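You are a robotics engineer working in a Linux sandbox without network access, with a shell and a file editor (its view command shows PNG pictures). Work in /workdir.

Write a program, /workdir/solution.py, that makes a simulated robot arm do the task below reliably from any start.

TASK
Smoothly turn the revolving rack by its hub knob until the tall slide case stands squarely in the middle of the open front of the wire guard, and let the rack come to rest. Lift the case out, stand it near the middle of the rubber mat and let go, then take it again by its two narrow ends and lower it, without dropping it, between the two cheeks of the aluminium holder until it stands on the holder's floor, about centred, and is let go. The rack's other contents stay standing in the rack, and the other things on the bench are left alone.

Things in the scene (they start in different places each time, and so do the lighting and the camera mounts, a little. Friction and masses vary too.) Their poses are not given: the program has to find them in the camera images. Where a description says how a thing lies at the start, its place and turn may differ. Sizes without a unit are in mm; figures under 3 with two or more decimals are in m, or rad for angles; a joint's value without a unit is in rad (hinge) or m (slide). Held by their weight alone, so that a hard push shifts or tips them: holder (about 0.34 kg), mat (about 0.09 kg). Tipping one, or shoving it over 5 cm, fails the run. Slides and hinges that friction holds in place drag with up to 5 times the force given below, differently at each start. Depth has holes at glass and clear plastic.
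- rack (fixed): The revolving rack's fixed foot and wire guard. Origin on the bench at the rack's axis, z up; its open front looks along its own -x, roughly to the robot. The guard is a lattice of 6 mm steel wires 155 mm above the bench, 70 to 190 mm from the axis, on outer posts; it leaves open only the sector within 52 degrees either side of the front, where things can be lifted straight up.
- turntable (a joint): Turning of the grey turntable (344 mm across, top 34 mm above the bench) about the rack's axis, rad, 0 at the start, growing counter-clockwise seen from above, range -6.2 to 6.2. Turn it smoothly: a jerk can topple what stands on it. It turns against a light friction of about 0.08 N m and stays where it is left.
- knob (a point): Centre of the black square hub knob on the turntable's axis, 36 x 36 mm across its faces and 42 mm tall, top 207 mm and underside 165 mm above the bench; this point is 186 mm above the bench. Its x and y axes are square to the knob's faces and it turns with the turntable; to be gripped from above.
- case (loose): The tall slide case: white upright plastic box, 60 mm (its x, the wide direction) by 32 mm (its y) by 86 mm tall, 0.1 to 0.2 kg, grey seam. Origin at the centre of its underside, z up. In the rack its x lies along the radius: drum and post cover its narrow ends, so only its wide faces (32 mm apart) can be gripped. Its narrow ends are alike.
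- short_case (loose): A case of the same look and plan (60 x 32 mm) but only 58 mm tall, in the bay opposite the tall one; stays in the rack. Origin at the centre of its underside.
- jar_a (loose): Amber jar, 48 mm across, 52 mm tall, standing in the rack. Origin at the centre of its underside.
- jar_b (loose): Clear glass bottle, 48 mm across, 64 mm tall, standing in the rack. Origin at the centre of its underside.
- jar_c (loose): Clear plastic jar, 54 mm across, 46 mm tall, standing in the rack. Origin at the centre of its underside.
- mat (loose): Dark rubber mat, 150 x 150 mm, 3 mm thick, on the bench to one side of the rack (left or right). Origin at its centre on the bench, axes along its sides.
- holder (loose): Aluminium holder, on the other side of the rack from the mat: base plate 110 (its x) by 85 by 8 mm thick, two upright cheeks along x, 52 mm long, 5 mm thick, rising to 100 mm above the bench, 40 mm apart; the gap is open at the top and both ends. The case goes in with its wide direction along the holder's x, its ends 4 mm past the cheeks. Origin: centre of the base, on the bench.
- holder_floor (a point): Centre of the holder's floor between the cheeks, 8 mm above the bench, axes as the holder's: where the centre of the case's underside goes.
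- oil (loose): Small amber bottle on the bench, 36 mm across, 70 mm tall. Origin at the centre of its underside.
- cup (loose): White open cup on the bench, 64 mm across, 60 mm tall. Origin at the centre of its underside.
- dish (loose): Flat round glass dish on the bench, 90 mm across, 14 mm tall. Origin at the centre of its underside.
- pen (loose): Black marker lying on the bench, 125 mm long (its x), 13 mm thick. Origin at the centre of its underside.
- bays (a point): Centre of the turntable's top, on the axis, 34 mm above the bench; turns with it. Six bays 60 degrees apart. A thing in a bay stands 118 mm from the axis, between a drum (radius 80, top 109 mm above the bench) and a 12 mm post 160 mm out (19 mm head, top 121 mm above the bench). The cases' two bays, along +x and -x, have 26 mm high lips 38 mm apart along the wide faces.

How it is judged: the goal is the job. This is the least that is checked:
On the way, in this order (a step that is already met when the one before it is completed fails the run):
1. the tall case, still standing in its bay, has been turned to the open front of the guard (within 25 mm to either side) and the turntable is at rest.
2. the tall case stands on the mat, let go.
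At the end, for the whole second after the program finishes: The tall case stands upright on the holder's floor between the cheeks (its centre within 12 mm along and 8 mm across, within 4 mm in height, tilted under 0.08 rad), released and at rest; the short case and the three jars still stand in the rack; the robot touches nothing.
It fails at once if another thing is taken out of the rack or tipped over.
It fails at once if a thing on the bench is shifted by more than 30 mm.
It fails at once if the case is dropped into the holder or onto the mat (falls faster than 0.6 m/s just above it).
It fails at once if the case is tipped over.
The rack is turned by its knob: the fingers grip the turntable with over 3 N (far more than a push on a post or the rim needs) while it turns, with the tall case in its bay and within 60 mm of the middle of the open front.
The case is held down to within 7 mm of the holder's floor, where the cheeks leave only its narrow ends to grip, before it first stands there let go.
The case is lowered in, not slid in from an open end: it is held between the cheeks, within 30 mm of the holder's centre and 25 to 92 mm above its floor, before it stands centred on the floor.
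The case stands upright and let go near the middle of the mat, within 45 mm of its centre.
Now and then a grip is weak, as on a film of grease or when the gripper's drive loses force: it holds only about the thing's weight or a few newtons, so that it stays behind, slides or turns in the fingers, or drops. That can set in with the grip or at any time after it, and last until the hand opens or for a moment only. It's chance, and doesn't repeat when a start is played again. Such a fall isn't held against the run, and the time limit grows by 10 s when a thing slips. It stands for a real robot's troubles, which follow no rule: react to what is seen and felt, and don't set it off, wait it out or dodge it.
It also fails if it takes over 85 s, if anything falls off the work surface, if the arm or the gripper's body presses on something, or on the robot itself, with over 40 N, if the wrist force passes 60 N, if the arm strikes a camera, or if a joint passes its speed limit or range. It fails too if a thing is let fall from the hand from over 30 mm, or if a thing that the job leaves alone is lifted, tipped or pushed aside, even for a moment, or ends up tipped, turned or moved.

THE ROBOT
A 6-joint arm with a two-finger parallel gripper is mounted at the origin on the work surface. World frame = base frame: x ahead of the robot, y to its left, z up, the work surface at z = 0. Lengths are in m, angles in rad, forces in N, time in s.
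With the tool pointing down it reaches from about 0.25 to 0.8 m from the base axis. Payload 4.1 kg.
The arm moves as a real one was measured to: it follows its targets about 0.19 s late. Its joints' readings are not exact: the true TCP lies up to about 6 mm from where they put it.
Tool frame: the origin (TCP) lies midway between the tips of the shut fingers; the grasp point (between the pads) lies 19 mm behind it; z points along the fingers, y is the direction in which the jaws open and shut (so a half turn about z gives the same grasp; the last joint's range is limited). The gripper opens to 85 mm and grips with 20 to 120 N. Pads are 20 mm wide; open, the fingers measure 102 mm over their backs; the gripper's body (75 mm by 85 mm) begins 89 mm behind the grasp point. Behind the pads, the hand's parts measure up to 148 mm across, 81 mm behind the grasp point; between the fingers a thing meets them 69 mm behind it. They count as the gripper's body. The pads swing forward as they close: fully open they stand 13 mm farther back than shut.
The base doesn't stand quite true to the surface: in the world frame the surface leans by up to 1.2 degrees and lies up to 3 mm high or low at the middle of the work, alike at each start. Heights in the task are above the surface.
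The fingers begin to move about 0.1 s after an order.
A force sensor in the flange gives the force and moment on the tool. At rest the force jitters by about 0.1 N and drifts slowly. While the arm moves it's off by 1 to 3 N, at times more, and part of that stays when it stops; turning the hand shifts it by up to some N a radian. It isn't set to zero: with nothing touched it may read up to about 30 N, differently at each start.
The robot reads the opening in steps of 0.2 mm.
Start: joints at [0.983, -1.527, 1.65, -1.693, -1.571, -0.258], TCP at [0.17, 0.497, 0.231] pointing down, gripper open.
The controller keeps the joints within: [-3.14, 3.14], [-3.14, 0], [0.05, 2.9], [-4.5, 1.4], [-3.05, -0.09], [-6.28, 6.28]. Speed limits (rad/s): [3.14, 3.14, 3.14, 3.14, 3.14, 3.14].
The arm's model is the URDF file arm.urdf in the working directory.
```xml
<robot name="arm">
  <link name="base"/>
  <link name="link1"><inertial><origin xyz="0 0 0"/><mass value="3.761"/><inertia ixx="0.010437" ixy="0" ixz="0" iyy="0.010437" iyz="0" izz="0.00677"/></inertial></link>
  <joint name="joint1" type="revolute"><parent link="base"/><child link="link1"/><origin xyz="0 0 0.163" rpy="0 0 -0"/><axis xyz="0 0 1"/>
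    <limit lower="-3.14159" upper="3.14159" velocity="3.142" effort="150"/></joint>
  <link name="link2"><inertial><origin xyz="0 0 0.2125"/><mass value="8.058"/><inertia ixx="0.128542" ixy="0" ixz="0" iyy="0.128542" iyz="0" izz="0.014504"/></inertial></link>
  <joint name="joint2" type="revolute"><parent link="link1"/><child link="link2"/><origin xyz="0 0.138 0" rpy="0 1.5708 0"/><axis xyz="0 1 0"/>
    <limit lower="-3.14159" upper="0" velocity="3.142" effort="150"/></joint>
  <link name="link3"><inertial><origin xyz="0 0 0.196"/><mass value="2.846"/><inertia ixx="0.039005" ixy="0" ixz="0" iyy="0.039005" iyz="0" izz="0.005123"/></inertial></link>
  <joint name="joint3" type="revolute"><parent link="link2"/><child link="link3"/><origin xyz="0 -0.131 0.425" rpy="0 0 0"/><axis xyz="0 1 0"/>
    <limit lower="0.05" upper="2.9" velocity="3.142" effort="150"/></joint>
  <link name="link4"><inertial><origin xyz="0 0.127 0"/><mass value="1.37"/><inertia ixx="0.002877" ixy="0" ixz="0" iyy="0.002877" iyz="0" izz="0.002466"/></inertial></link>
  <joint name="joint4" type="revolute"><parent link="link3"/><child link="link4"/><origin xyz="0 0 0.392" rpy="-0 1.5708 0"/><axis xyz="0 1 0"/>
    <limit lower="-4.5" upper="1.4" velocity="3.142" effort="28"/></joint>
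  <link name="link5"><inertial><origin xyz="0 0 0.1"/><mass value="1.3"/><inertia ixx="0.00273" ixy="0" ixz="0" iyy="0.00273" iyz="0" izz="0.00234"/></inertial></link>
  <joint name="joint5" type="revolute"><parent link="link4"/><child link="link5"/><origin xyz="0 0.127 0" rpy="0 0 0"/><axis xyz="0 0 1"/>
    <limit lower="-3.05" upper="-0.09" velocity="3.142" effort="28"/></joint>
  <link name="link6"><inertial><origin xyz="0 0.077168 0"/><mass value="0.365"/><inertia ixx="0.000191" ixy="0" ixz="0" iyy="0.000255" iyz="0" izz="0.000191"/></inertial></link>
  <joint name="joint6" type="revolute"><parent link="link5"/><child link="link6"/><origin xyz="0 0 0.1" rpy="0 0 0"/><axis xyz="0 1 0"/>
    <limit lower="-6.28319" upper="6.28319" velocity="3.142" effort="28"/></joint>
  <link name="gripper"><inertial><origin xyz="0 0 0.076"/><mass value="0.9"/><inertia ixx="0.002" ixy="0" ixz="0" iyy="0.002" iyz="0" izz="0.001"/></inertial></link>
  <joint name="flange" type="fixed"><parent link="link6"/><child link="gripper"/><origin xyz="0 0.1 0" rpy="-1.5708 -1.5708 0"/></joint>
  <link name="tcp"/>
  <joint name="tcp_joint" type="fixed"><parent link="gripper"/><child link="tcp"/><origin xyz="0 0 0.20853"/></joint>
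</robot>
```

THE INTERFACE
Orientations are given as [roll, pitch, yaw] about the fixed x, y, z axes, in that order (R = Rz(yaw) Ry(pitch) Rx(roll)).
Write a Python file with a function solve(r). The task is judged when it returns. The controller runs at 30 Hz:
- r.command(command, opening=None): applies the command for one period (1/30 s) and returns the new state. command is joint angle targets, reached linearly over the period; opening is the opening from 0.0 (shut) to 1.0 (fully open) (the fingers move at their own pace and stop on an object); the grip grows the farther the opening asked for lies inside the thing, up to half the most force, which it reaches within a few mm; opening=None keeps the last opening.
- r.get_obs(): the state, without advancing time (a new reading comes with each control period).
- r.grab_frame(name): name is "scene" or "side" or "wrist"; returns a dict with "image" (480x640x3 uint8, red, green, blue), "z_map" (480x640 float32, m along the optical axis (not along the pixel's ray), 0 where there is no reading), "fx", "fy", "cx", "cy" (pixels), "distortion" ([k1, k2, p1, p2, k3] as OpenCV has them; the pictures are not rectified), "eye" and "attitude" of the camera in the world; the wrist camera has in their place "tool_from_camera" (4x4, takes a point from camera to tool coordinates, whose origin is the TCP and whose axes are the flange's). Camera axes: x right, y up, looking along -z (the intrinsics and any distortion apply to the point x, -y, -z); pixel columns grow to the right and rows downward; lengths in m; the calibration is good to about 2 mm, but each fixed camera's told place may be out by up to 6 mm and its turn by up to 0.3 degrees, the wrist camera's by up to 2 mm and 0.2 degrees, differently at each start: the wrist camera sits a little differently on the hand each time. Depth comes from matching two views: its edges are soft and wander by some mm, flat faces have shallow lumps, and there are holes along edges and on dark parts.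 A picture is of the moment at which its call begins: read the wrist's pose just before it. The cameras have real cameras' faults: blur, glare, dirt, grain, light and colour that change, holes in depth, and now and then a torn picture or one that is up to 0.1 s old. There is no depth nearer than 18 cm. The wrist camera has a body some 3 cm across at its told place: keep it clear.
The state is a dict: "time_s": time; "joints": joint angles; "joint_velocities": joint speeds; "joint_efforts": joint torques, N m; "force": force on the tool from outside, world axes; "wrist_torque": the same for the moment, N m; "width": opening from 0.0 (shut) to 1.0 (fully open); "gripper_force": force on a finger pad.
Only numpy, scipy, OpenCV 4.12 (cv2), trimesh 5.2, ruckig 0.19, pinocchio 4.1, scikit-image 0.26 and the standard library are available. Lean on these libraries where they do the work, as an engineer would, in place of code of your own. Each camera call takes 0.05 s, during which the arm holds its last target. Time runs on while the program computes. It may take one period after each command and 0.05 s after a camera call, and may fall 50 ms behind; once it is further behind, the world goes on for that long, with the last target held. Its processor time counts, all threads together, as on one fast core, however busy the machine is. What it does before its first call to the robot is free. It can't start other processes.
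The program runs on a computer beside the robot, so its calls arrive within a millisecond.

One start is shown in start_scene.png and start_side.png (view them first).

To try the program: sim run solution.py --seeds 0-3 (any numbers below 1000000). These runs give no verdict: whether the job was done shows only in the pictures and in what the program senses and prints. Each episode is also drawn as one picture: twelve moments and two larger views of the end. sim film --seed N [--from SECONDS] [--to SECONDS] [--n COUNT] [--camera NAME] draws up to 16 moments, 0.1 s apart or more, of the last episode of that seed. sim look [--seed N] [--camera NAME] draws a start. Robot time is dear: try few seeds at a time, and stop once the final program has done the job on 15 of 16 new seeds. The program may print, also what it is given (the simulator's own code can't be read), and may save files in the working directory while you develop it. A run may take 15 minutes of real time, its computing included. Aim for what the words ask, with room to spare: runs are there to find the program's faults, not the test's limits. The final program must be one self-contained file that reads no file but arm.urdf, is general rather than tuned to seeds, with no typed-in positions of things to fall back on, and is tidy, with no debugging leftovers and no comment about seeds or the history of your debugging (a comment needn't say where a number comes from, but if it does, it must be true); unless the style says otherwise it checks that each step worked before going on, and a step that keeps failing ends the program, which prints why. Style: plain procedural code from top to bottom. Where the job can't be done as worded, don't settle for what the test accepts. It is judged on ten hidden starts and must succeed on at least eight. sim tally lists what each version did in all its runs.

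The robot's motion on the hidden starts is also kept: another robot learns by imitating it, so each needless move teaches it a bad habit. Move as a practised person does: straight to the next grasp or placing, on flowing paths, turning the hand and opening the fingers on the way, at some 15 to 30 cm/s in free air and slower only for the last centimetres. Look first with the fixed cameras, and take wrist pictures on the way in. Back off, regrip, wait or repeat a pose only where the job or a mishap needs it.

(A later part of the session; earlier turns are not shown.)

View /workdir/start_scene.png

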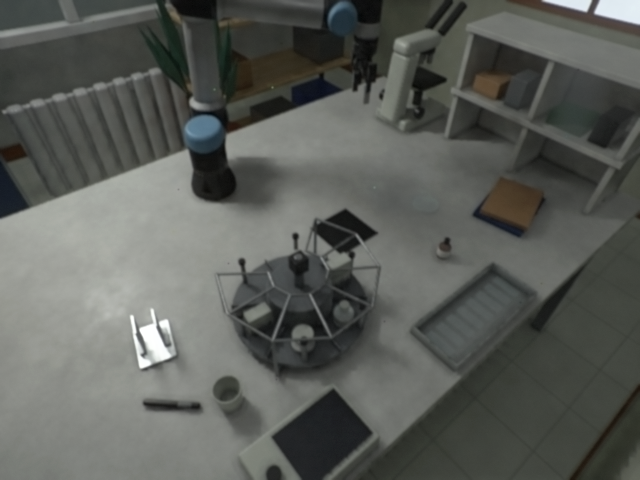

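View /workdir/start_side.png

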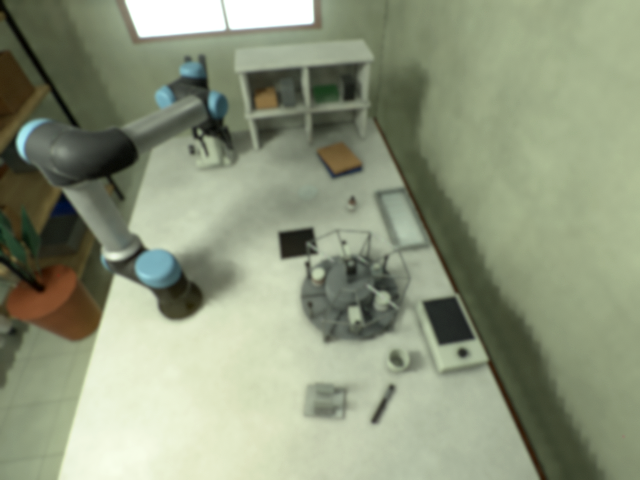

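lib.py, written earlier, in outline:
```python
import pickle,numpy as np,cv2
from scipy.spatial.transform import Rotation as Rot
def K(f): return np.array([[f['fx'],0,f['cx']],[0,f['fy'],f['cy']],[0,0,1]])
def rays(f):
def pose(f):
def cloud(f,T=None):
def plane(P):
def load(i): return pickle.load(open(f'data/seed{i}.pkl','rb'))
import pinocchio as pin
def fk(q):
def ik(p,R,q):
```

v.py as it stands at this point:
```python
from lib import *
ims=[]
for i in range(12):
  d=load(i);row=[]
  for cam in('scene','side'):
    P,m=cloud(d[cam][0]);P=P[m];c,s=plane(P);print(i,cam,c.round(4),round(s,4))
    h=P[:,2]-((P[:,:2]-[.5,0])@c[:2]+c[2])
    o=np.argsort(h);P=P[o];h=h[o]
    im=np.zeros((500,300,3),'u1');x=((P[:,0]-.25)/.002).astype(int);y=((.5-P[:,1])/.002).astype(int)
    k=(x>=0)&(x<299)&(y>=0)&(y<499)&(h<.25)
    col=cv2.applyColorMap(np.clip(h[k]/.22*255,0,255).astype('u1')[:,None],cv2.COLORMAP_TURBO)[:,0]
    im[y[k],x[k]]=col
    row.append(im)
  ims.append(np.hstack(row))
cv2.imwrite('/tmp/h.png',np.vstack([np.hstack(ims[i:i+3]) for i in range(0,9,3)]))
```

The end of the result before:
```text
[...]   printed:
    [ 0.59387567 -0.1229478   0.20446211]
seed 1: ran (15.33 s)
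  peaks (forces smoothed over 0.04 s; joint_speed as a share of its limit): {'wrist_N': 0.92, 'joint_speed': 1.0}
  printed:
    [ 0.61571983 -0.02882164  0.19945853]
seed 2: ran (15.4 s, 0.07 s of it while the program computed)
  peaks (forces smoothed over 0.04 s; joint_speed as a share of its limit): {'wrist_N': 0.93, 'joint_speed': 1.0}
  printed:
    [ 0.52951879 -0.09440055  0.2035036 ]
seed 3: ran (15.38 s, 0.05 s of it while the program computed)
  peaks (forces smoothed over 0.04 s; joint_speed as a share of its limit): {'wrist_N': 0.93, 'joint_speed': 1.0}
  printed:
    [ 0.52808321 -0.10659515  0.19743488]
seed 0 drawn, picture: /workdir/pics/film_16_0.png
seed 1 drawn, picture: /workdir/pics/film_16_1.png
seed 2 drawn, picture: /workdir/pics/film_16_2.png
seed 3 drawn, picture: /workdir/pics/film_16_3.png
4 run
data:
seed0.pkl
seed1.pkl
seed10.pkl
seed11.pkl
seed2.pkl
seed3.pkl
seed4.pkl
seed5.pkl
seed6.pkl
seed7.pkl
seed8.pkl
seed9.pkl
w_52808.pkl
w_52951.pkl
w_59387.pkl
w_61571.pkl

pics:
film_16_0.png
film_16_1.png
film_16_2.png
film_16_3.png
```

```bash
cd /workdir; cd data; mv w_59387.pkl w0.pkl; mv w_61571.pkl w1.pkl; mv w_52951.pkl w2.pkl; mv w_52808.pkl w3.pkl; cd ..
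cat > v.py <<'E'
from lib import *
for s in (0,1):
  d=pickle.load(open(f'data/w{s}.pkl','rb'));ims=[]
  for o,f in d['shots']:
    T=fk(o['joints'])@f['tool_from_camera'];P,m=cloud(f,T)
    c,sd=plane(P[m]);print(s,c.round(4),round(sd,4),o['force'].round(1))
    h=P[...,2]-((P[...,:2]-[.5,0])@[.006,.02]+.0025)
    c=cv2.applyColorMap(np.clip(h/.22*255,0,255).astype('u1'),cv2.COLORMAP_TURBO);c[~m]=0
    ims.append(np.hstack([f['image'][...,::-1],c]))
  cv2.imwrite(f'/tmp/w{s}.png',np.vstack([np.hstack(ims[i:i+2]) for i in range(0,8,2)]))
L=d['log']
for q,o in L[:60:3]: print(round(o['time_s'],2),fk(q)[:3,3].round(4),fk(o['joints'])[:3,3].round(4),o['force'].round(1))
E
python v.py
```

View /tmp/w0.png

View /tmp/w1.png

```text
0 [0.0137 0.0273 0.0046] 0.001 [  5.    9.3 -15.3]
0 [0.0157 0.0274 0.0043] 0.0008 [  4.2  -7.  -14.6]
0 [0.0195 0.0206 0.0063] 0.001 [  7.   -4.6 -14.9]
0 [0.0198 0.0186 0.0059] 0.001 [  4.7  -6.6 -14.9]
0 [0.0197 0.0181 0.0057] 0.0009 [  4.6  -6.2 -14.4]
0 [0.0198 0.0139 0.0064] 0.0011 [ -4.1   0.5 -14.3]
0 [0.0182 0.0115 0.0057] 0.0012 [  4.5  -5.6 -14.8]
0 [0.0183 0.0089 0.0047] 0.0012 [  4.1  -5.9 -14.1]
1 [0.0153 0.0249 0.0044] 0.0011 [ 0.6 -8.1 -3.8]
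1 [0.0141 0.0263 0.0037] 0.0011 [-5.9 -0.7 -4.2]
1 [0.017  0.0225 0.0047] 0.001 [-7.7 -2.5 -3.5]
1 [0.0177 0.0209 0.0047] 0.001 [-7.  -1.  -3.2]
1 [0.0177 0.0203 0.0047] 0.0009 [-6.2 -0.9 -3.6]
1 [0.0186 0.0216 0.0055] 0.0011 [ 1.9  0.6 -3.5]
1 [0.0166 0.0145 0.0051] 0.0009 [-6.  -0.9 -2.9]
1 [0.016  0.0134 0.0046] 0.0008 [-5.9 -0.4 -3.9]
0.13 [0.17   0.4967 0.2312] [0.17   0.4967 0.2312] [ 1.2 -8.6 -3.9]
0.23 [0.1714 0.4955 0.2316] [0.1701 0.4966 0.2312] [ 1.2 -8.9 -3.8]
0.33 [0.1768 0.4909 0.2332] [0.1708 0.496  0.2314] [ 1.  -8.2 -3.8]
0.43 [0.1876 0.4817 0.2364] [0.1741 0.4932 0.2323] [ 0.3 -7.3 -4.2]
0.53 [0.2042 0.4674 0.2414] [0.1815 0.4869 0.2345] [-0.7 -6.9 -3.6]
0.63 [0.2261 0.4487 0.2479] [0.1941 0.4763 0.2383] [-0.  -6.9 -4.9]
0.73 [0.252  0.4266 0.2557] [0.2122 0.4613 0.2437] [-0.4 -7.  -5.6]
0.83 [0.2802 0.4024 0.2641] [0.2349 0.4424 0.2504] [ 0.2 -7.9 -3.6]
0.93 [0.3088 0.378  0.2727] [0.2609 0.4206 0.2581] [-0.4 -7.6 -4.6]
1.03 [0.3357 0.355  0.2807] [0.2885 0.3973 0.2664] [ 0.6 -9.1 -2.3]
1.13 [0.359  0.335  0.2877] [0.3158 0.3741 0.2745] [ 0.5 -8.  -3.9]
1.23 [0.3775 0.3192 0.2933] [0.3408 0.3525 0.282 ] [ 1.  -7.9 -4. ]
1.33 [0.3903 0.3083 0.2971] [0.3622 0.3338 0.2885] [ 2.5 -9.  -2.8]
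1.43 [0.3973 0.3023 0.2992] [0.3786 0.3193 0.2934] [ 3.3 -7.5 -4.9]
1.53 [0.3998 0.3002 0.2999] [0.3897 0.3094 0.2968] [ 1.6 -7.8 -3.4]
1.63 [0.4 0.3 0.3] [0.3959 0.3038 0.2987] [ 1.4 -7.7 -3.9]
1.73 [0.4 0.3 0.3] [0.3985 0.3014 0.2995] [ 1.5 -7.9 -3.7]
1.83 [0.4 0.3 0.3] [0.3995 0.3005 0.2998] [ 0.5 -8.5 -4. ]
1.93 [0.4 0.3 0.3] [0.3998 0.3002 0.2999] [ 0.9 -8.5 -4.3]
2.08 [0.4    0.3    0.2999] [0.4 0.3 0.3] [ 0.9 -7.9 -3.8]
```

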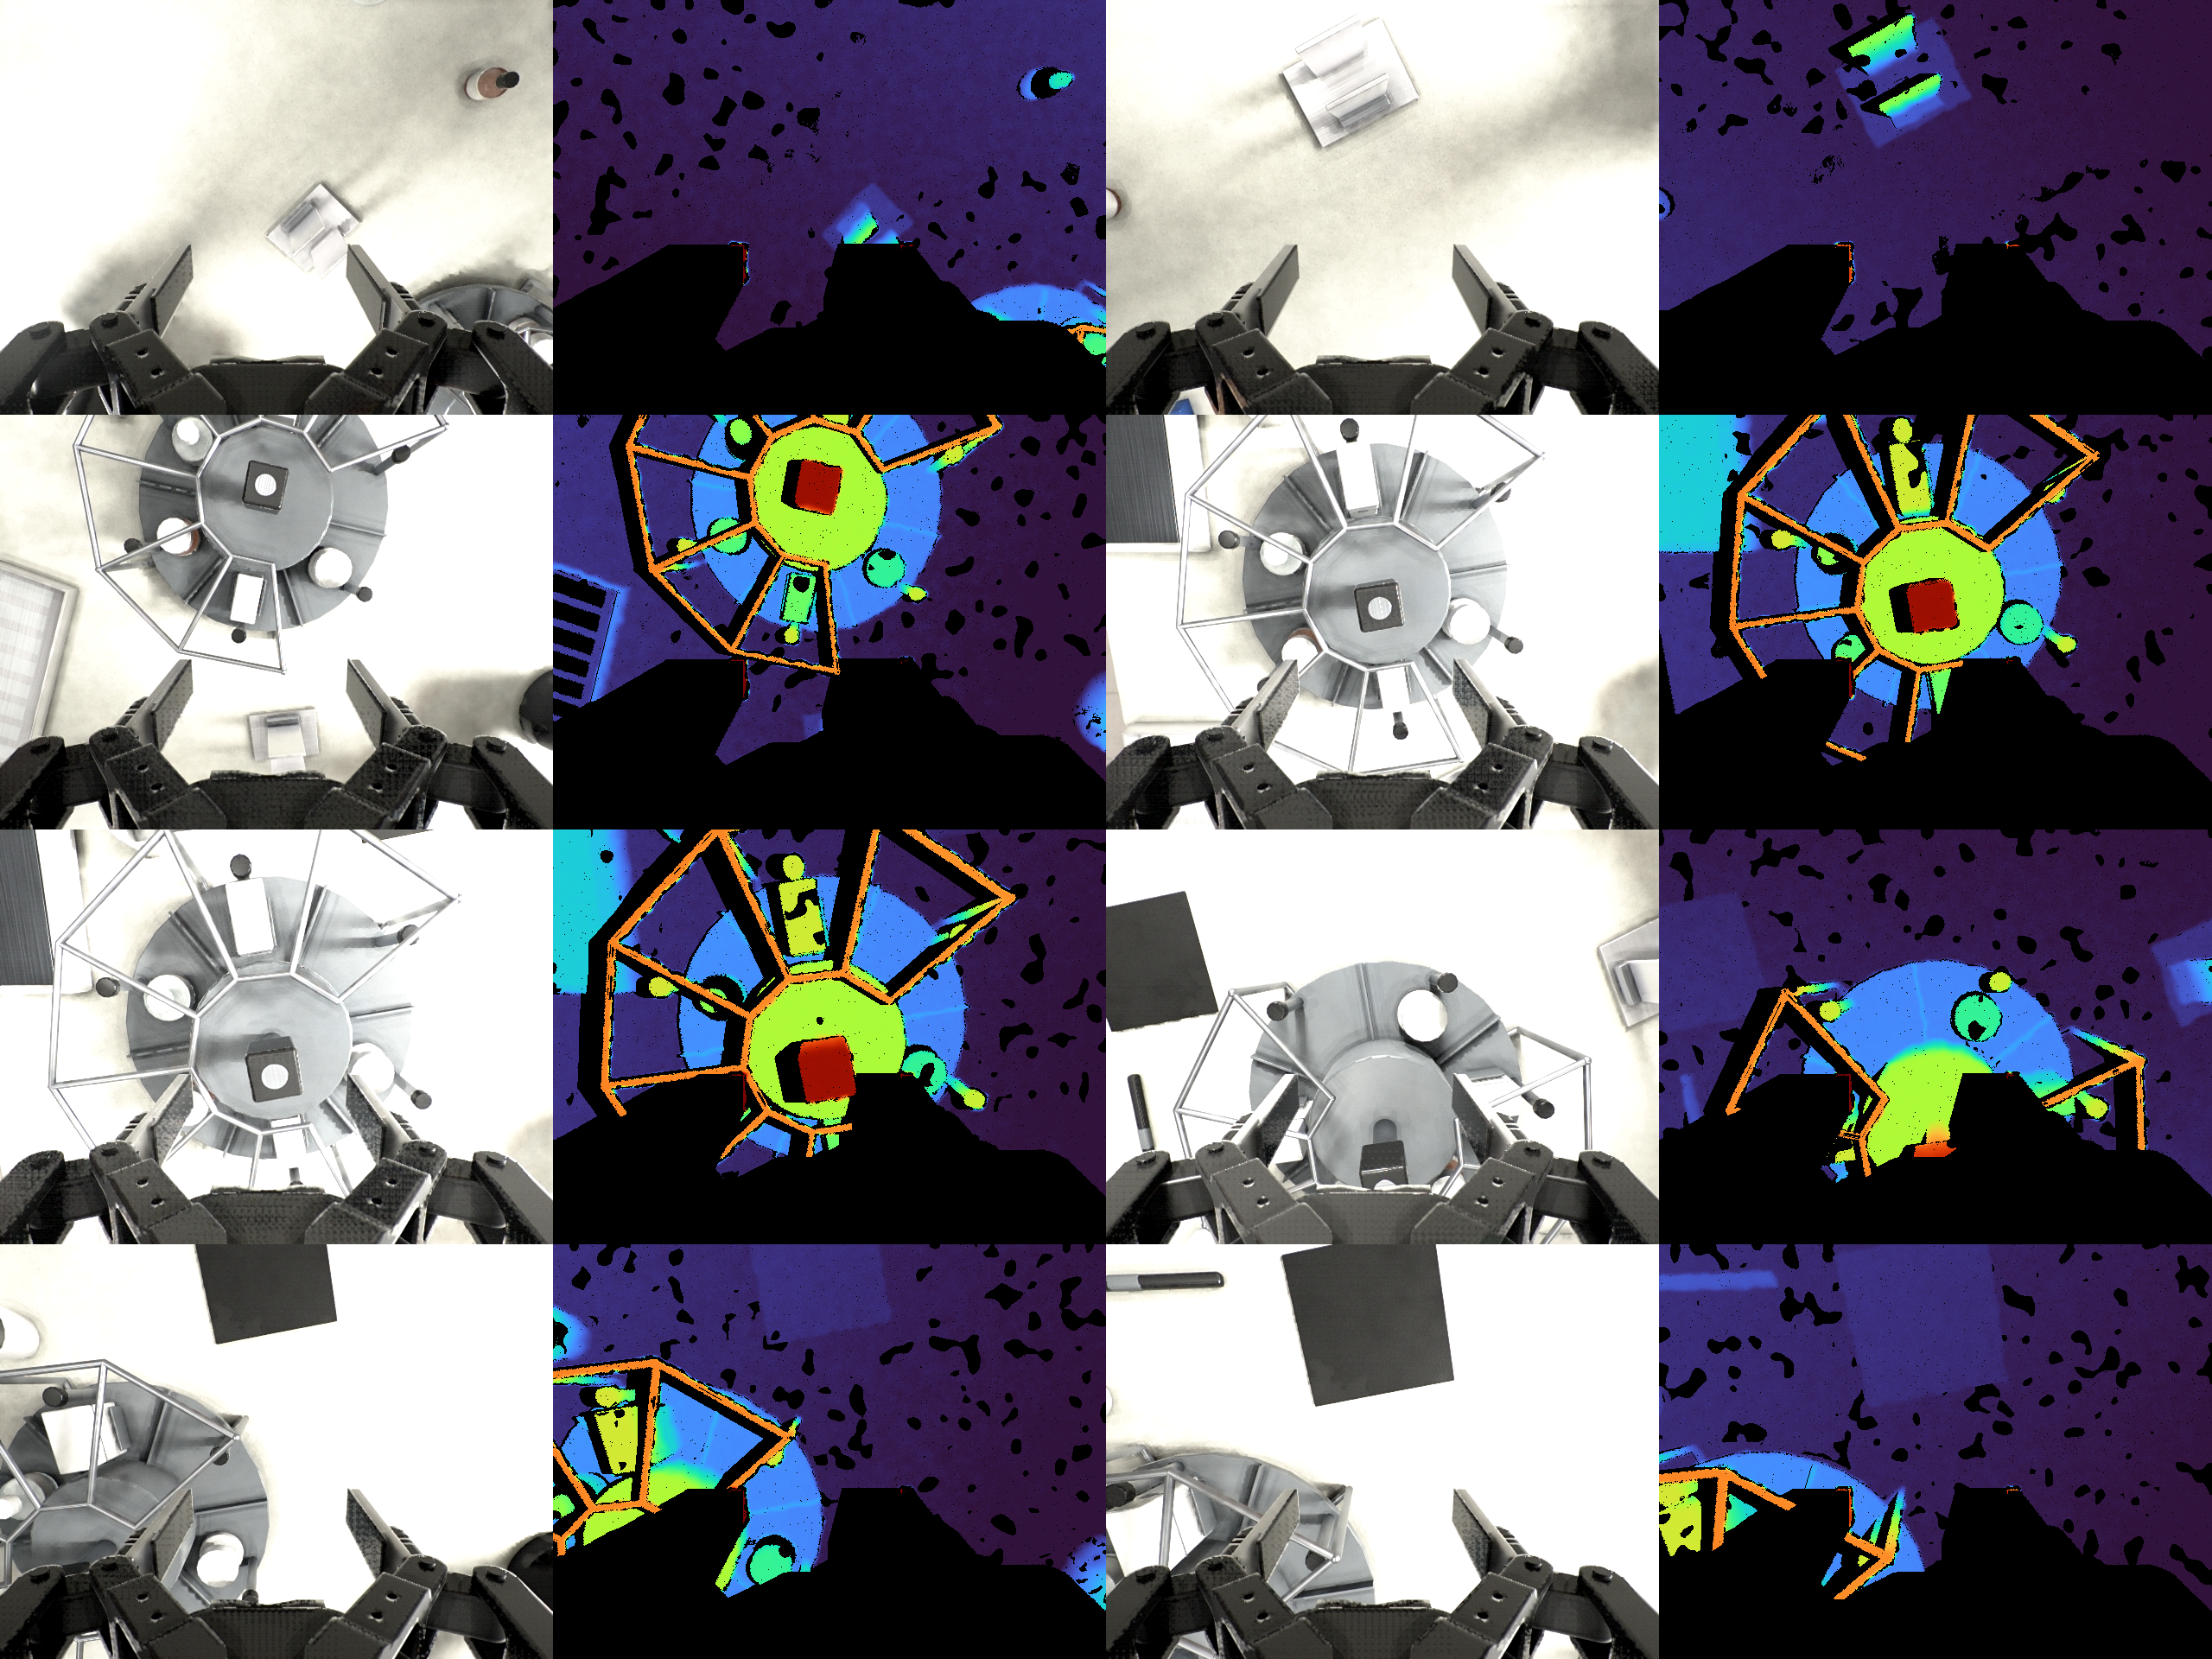

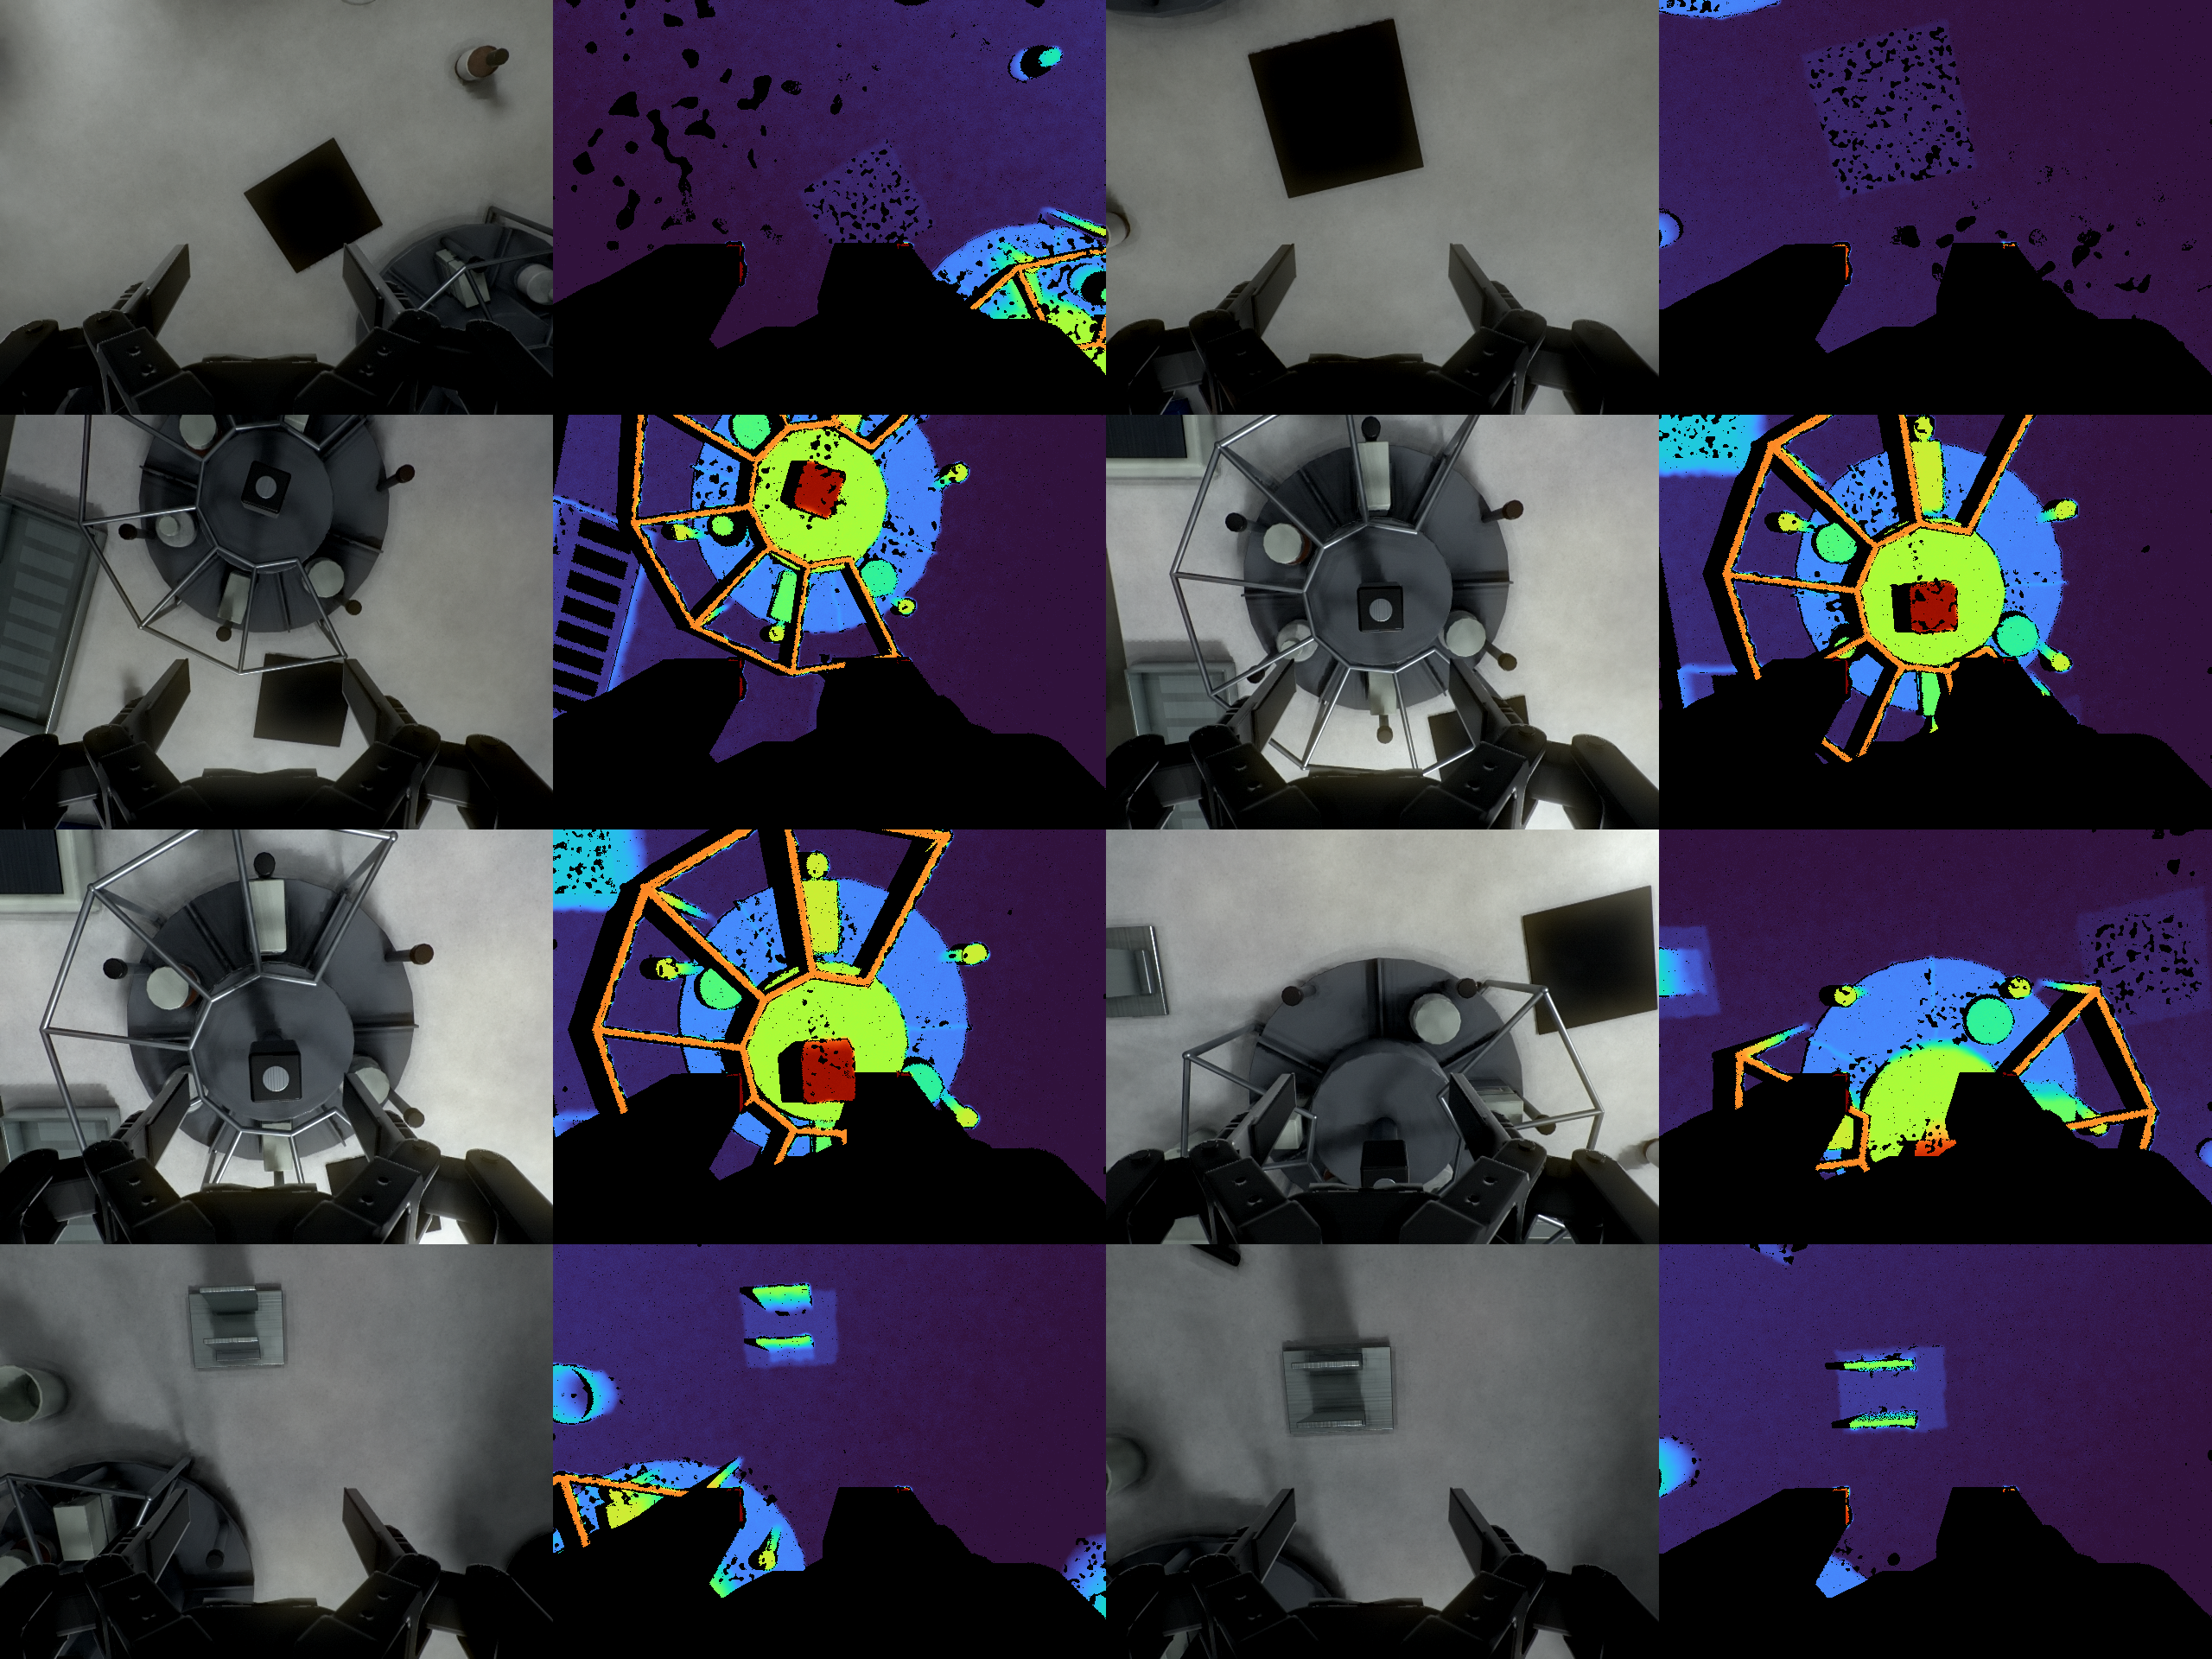

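```bash
cd /workdir; cat > v.py <<'E'
from lib import *
from scipy import ndimage as ni
n0=np.array([-.006,-.02,1]);n0/=np.linalg.norm(n0)
def rot(a,b): return Rot.from_rotvec(np.cross(a,b)).as_matrix()
Rb=rot(n0,[0,0,1])
tops=[]
for s in range(4):
  d=pickle.load(open(f'data/w{s}.pkl','rb'))
  for j,(o,f) in enumerate(d['shots']):
    Tt=fk(o['joints']);T=Tt@f['tool_from_camera'];P,m=cloud(f,T);P=P[m]
    c,sd=plane(P);n=np.r_[-c[:2],1];n/=np.linalg.norm(n)
    t=Tt[:3,3];tb=Rb@t;hz=t[2]-(c[:2]@(t[:2]-[.5,0])+c[2])
    Q=(P-t)@rot(n,[0,0,1]).T+[tb[0],tb[1],hz]
    msg=f'{s} {j} {c[:2].round(4)} dz {1e3*(tb[2]-hz):.1f}'
    k=Q[(Q[:,2]>.2)&(Q[:,2]<.213)&(np.hypot(Q[:,0]-.57,Q[:,1])<.2)]
    if j in(2,3,4):
      k=k[np.linalg.norm(k[:,:2]-np.median(k[:,:2],0),axis=1)<.03]
      r=cv2.minAreaRect((k[:,:2]*1e3).astype('f4'))
      R=np.linalg.norm(Q[:,:2]-np.array(r[0])/1e3,axis=1)
      msg+=f' knob {np.round(r[0],1)} {np.round(r[1],1)} {r[2]:.1f} top {np.median(k[:,2]):.4f} drum {np.median(Q[(R>.035)&(R<.06),2]):.4f} tt {np.median(Q[(R>.1)&(R<.16)&(abs(Q[:,2]-.034)<.01),2]):.4f}'
    print(msg)
    if j in (1,6,7):
      k=Q[(Q[:,2]>.085)&(Q[:,2]<.11)&(Q[:,0]<.5)&(abs(Q[:,1])>.22)]
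      if j==6 and s>0 or j==7 and s>0 or j==1 and s==0:
        if s==0:k=k[k[:,1]>0]
        c=np.median(k[:,:2],0)
        if j!=7:cc=c
        q=Q[(abs(Q[:,:2]-cc)<.075).all(1)];q=q[np.argsort(q[:,2])]
        im=np.zeros((450,450,3),'u1');uv=((q[:,:2]-cc+.075)*3000).astype(int).clip(0,448)
        col=cv2.applyColorMap(np.clip(q[:,2]/.11*255,0,255).astype('u1')[:,None],cv2.COLORMAP_TURBO)[:,0]
        for a in(0,1):
          for b in(0,1):im[uv[:,1]+a,uv[:,0]+b]=col
        tops.append(im)
tops.append(tops[0]*0)
cv2.imwrite('/tmp/h.png',np.vstack([np.hstack(tops[:4]),np.hstack(tops[4:8])]))
E
python v.py
```

View /tmp/h.png

```text
0 0 [0.0137 0.0273] dz 2.9
0 1 [0.0157 0.0274] dz 2.8
0 2 [0.0195 0.0206] dz 3.8 knob [ 590.6 -110.1] [35.1 36.5] 9.9 top 0.2068 drum 0.1090 tt 0.0342
0 3 [0.0198 0.0186] dz 4.2 knob [ 590.8 -111.5] [35.  36.7] 9.3 top 0.2066 drum 0.1090 tt 0.0342
0 4 [0.0197 0.0181] dz 4.2 knob [ 590.2 -111.1] [35.9 36.9] 9.9 top 0.2067 drum 0.1090 tt 0.0341
0 5 [0.0198 0.0139] dz 4.0
0 6 [0.0182 0.0115] dz 3.6
0 7 [0.0183 0.0089] dz 3.9
1 0 [0.0153 0.0249] dz 1.9
1 1 [0.0141 0.0263] dz 2.0
1 2 [0.017  0.0225] dz 2.5 knob [611.7 -14.1] [34.8 36.3] 2.2 top 0.2071 drum 0.1092 tt 0.0342
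1 3 [0.0177 0.0209] dz 3.0 knob [611.6 -16.1] [35.3 36.5] 2.7 top 0.2071 drum 0.1092 tt 0.0341
1 4 [0.0177 0.0203] dz 3.0 knob [611.3 -16.2] [36.  37.4] 2.5 top 0.2070 drum 0.1092 tt 0.0341
1 5 [0.0186 0.0216] dz 2.6
1 6 [0.0166 0.0145] dz 2.4
1 7 [0.016  0.0134] dz 2.7
2 0 [0.0172 0.0253] dz 6.0
2 1 [0.0108 0.0261] dz 4.9
2 2 [0.0153 0.0189] dz 6.5 knob [524.8 -88.7] [35.7 36.7] 42.6 top 0.2051 drum 0.1082 tt 0.0339
2 3 [0.0153 0.0182] dz 6.5 knob [525.5 -90.7] [35.6 35.4] 41.5 top 0.2051 drum 0.1081 tt 0.0339
2 4 [0.0151 0.0174] dz 6.1 knob [525.7 -91.6] [35.8 36.2] 41.3 top 0.2051 drum 0.1081 tt 0.0338
2 5 [0.0173 0.0206] dz 5.6
2 6 [0.0142 0.0137] dz 6.0
2 7 [0.0139 0.0125] dz 5.6
3 0 [0.0144 0.0255] dz 3.2
3 1 [0.0139 0.0255] dz 3.2
3 2 [0.0177 0.0208] dz 3.5 knob [523.3 -96. ] [36.8 36. ] 61.7 top 0.2067 drum 0.1090 tt 0.0342
3 3 [0.0183 0.0188] dz 4.0 knob [523.  -96.4] [36.7 36.3] 62.2 top 0.2067 drum 0.1090 tt 0.0341
3 4 [0.0184 0.0181] dz 4.0 knob [522.6 -97.6] [38.  37.3] 62.0 top 0.2067 drum 0.1090 tt 0.0341
3 5 [0.0186 0.0176] dz 3.5
3 6 [0.0172 0.0147] dz 3.8
3 7 [0.0168 0.0135] dz 3.9
```

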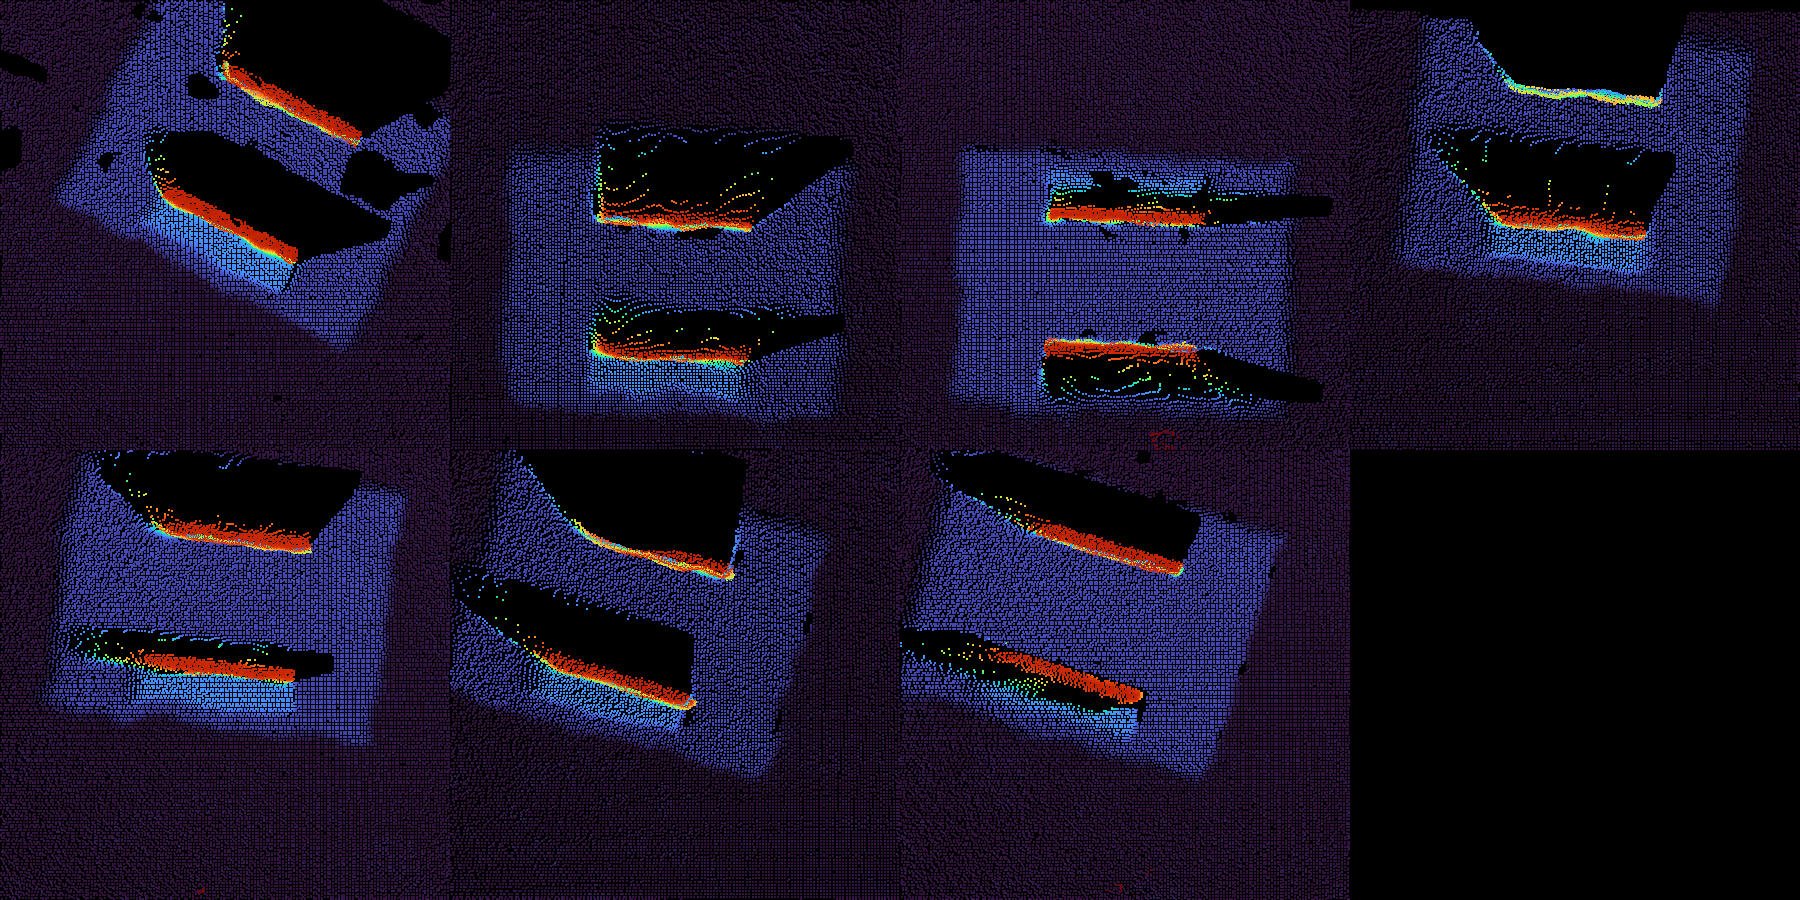

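```bash
cd /workdir; cat > v.py <<'E'
from lib import *
import time
def proj(f,P):
    T=pose(f);c=(P-T[:3,3])@T[:3,:3];z=-c[...,2];x=c[...,0]/z;y=-c[...,1]/z
    k=f['distortion'];r2=x*x+y*y;g=1+r2*(k[0]+r2*(k[1]+r2*k[4]))
    return (f['fx']*x*g+f['cx']).astype('f4'),(f['fy']*y*g+f['cy']).astype('f4'),z
ims=[];ring=[]
for i in range(12):
  d=load(i);row=[];ks=[];cs=[]
  for cam in('scene','side'):
    f=d[cam][0];P,m=cloud(f);c,s=plane(P[m]);cs.append(c)
    h=P[...,2]-((P[...,:2]-[.5,0])@c[:2]+c[2])
    k=P[m&(h>.185)&(h<.22)&(P[...,0]>.3)&(P[...,0]<.8)&(abs(P[...,1])<.4)]
    ks.append(np.median(k[:,:2],0))
  print(i,np.round(ks,3).ravel())
  for cam,c,k in zip(('scene','side'),cs,ks):
    f=d[cam][0];P,m=cloud(f);h=P[...,2]-((P[...,:2]-[.5,0])@c[:2]+c[2])
    X,Y=np.meshgrid(k[0]+np.arange(-.2,.2,.002),k[1]-np.arange(-.2,.2,.002))
    u,v,z=proj(f,np.dstack([X,Y,.12+(X-.5)*c[0]+Y*c[1]+c[2]]))
    hh=cv2.remap(np.where(m,h,-1).astype('f4'),u,v,cv2.INTER_NEAREST)
    col=cv2.applyColorMap(np.clip((hh-.06)/.1*255,0,255).astype('u1'),cv2.COLORMAP_TURBO);col[hh<-.5]=0
    row+= [cv2.remap(f['image'][...,::-1].copy(),u,v,1),col]
  ims.append(np.hstack(row))
cv2.imwrite('/tmp/h.png',np.vstack([np.hstack(ims[i:i+2]) for i in range(0,12,2)]))
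E
python v.py
```

View /tmp/h.png

```text
0 [ 0.593 -0.123  0.585 -0.125]
1 [ 0.616 -0.03   0.605 -0.029]
2 [ 0.529 -0.095  0.53  -0.102]
3 [ 0.529 -0.107  0.52  -0.11 ]
4 [ 0.623 -0.005  0.616 -0.008]
5 [0.565 0.045 0.56  0.044]
6 [ 0.574 -0.03   0.562 -0.033]
7 [ 0.612 -0.04   0.597 -0.042]
8 [ 0.619 -0.075  0.6   -0.079]
9 [0.556 0.043 0.549 0.043]
10 [ 0.609 -0.023  0.598 -0.027]
11 [ 0.591 -0.104  0.585 -0.102]
```

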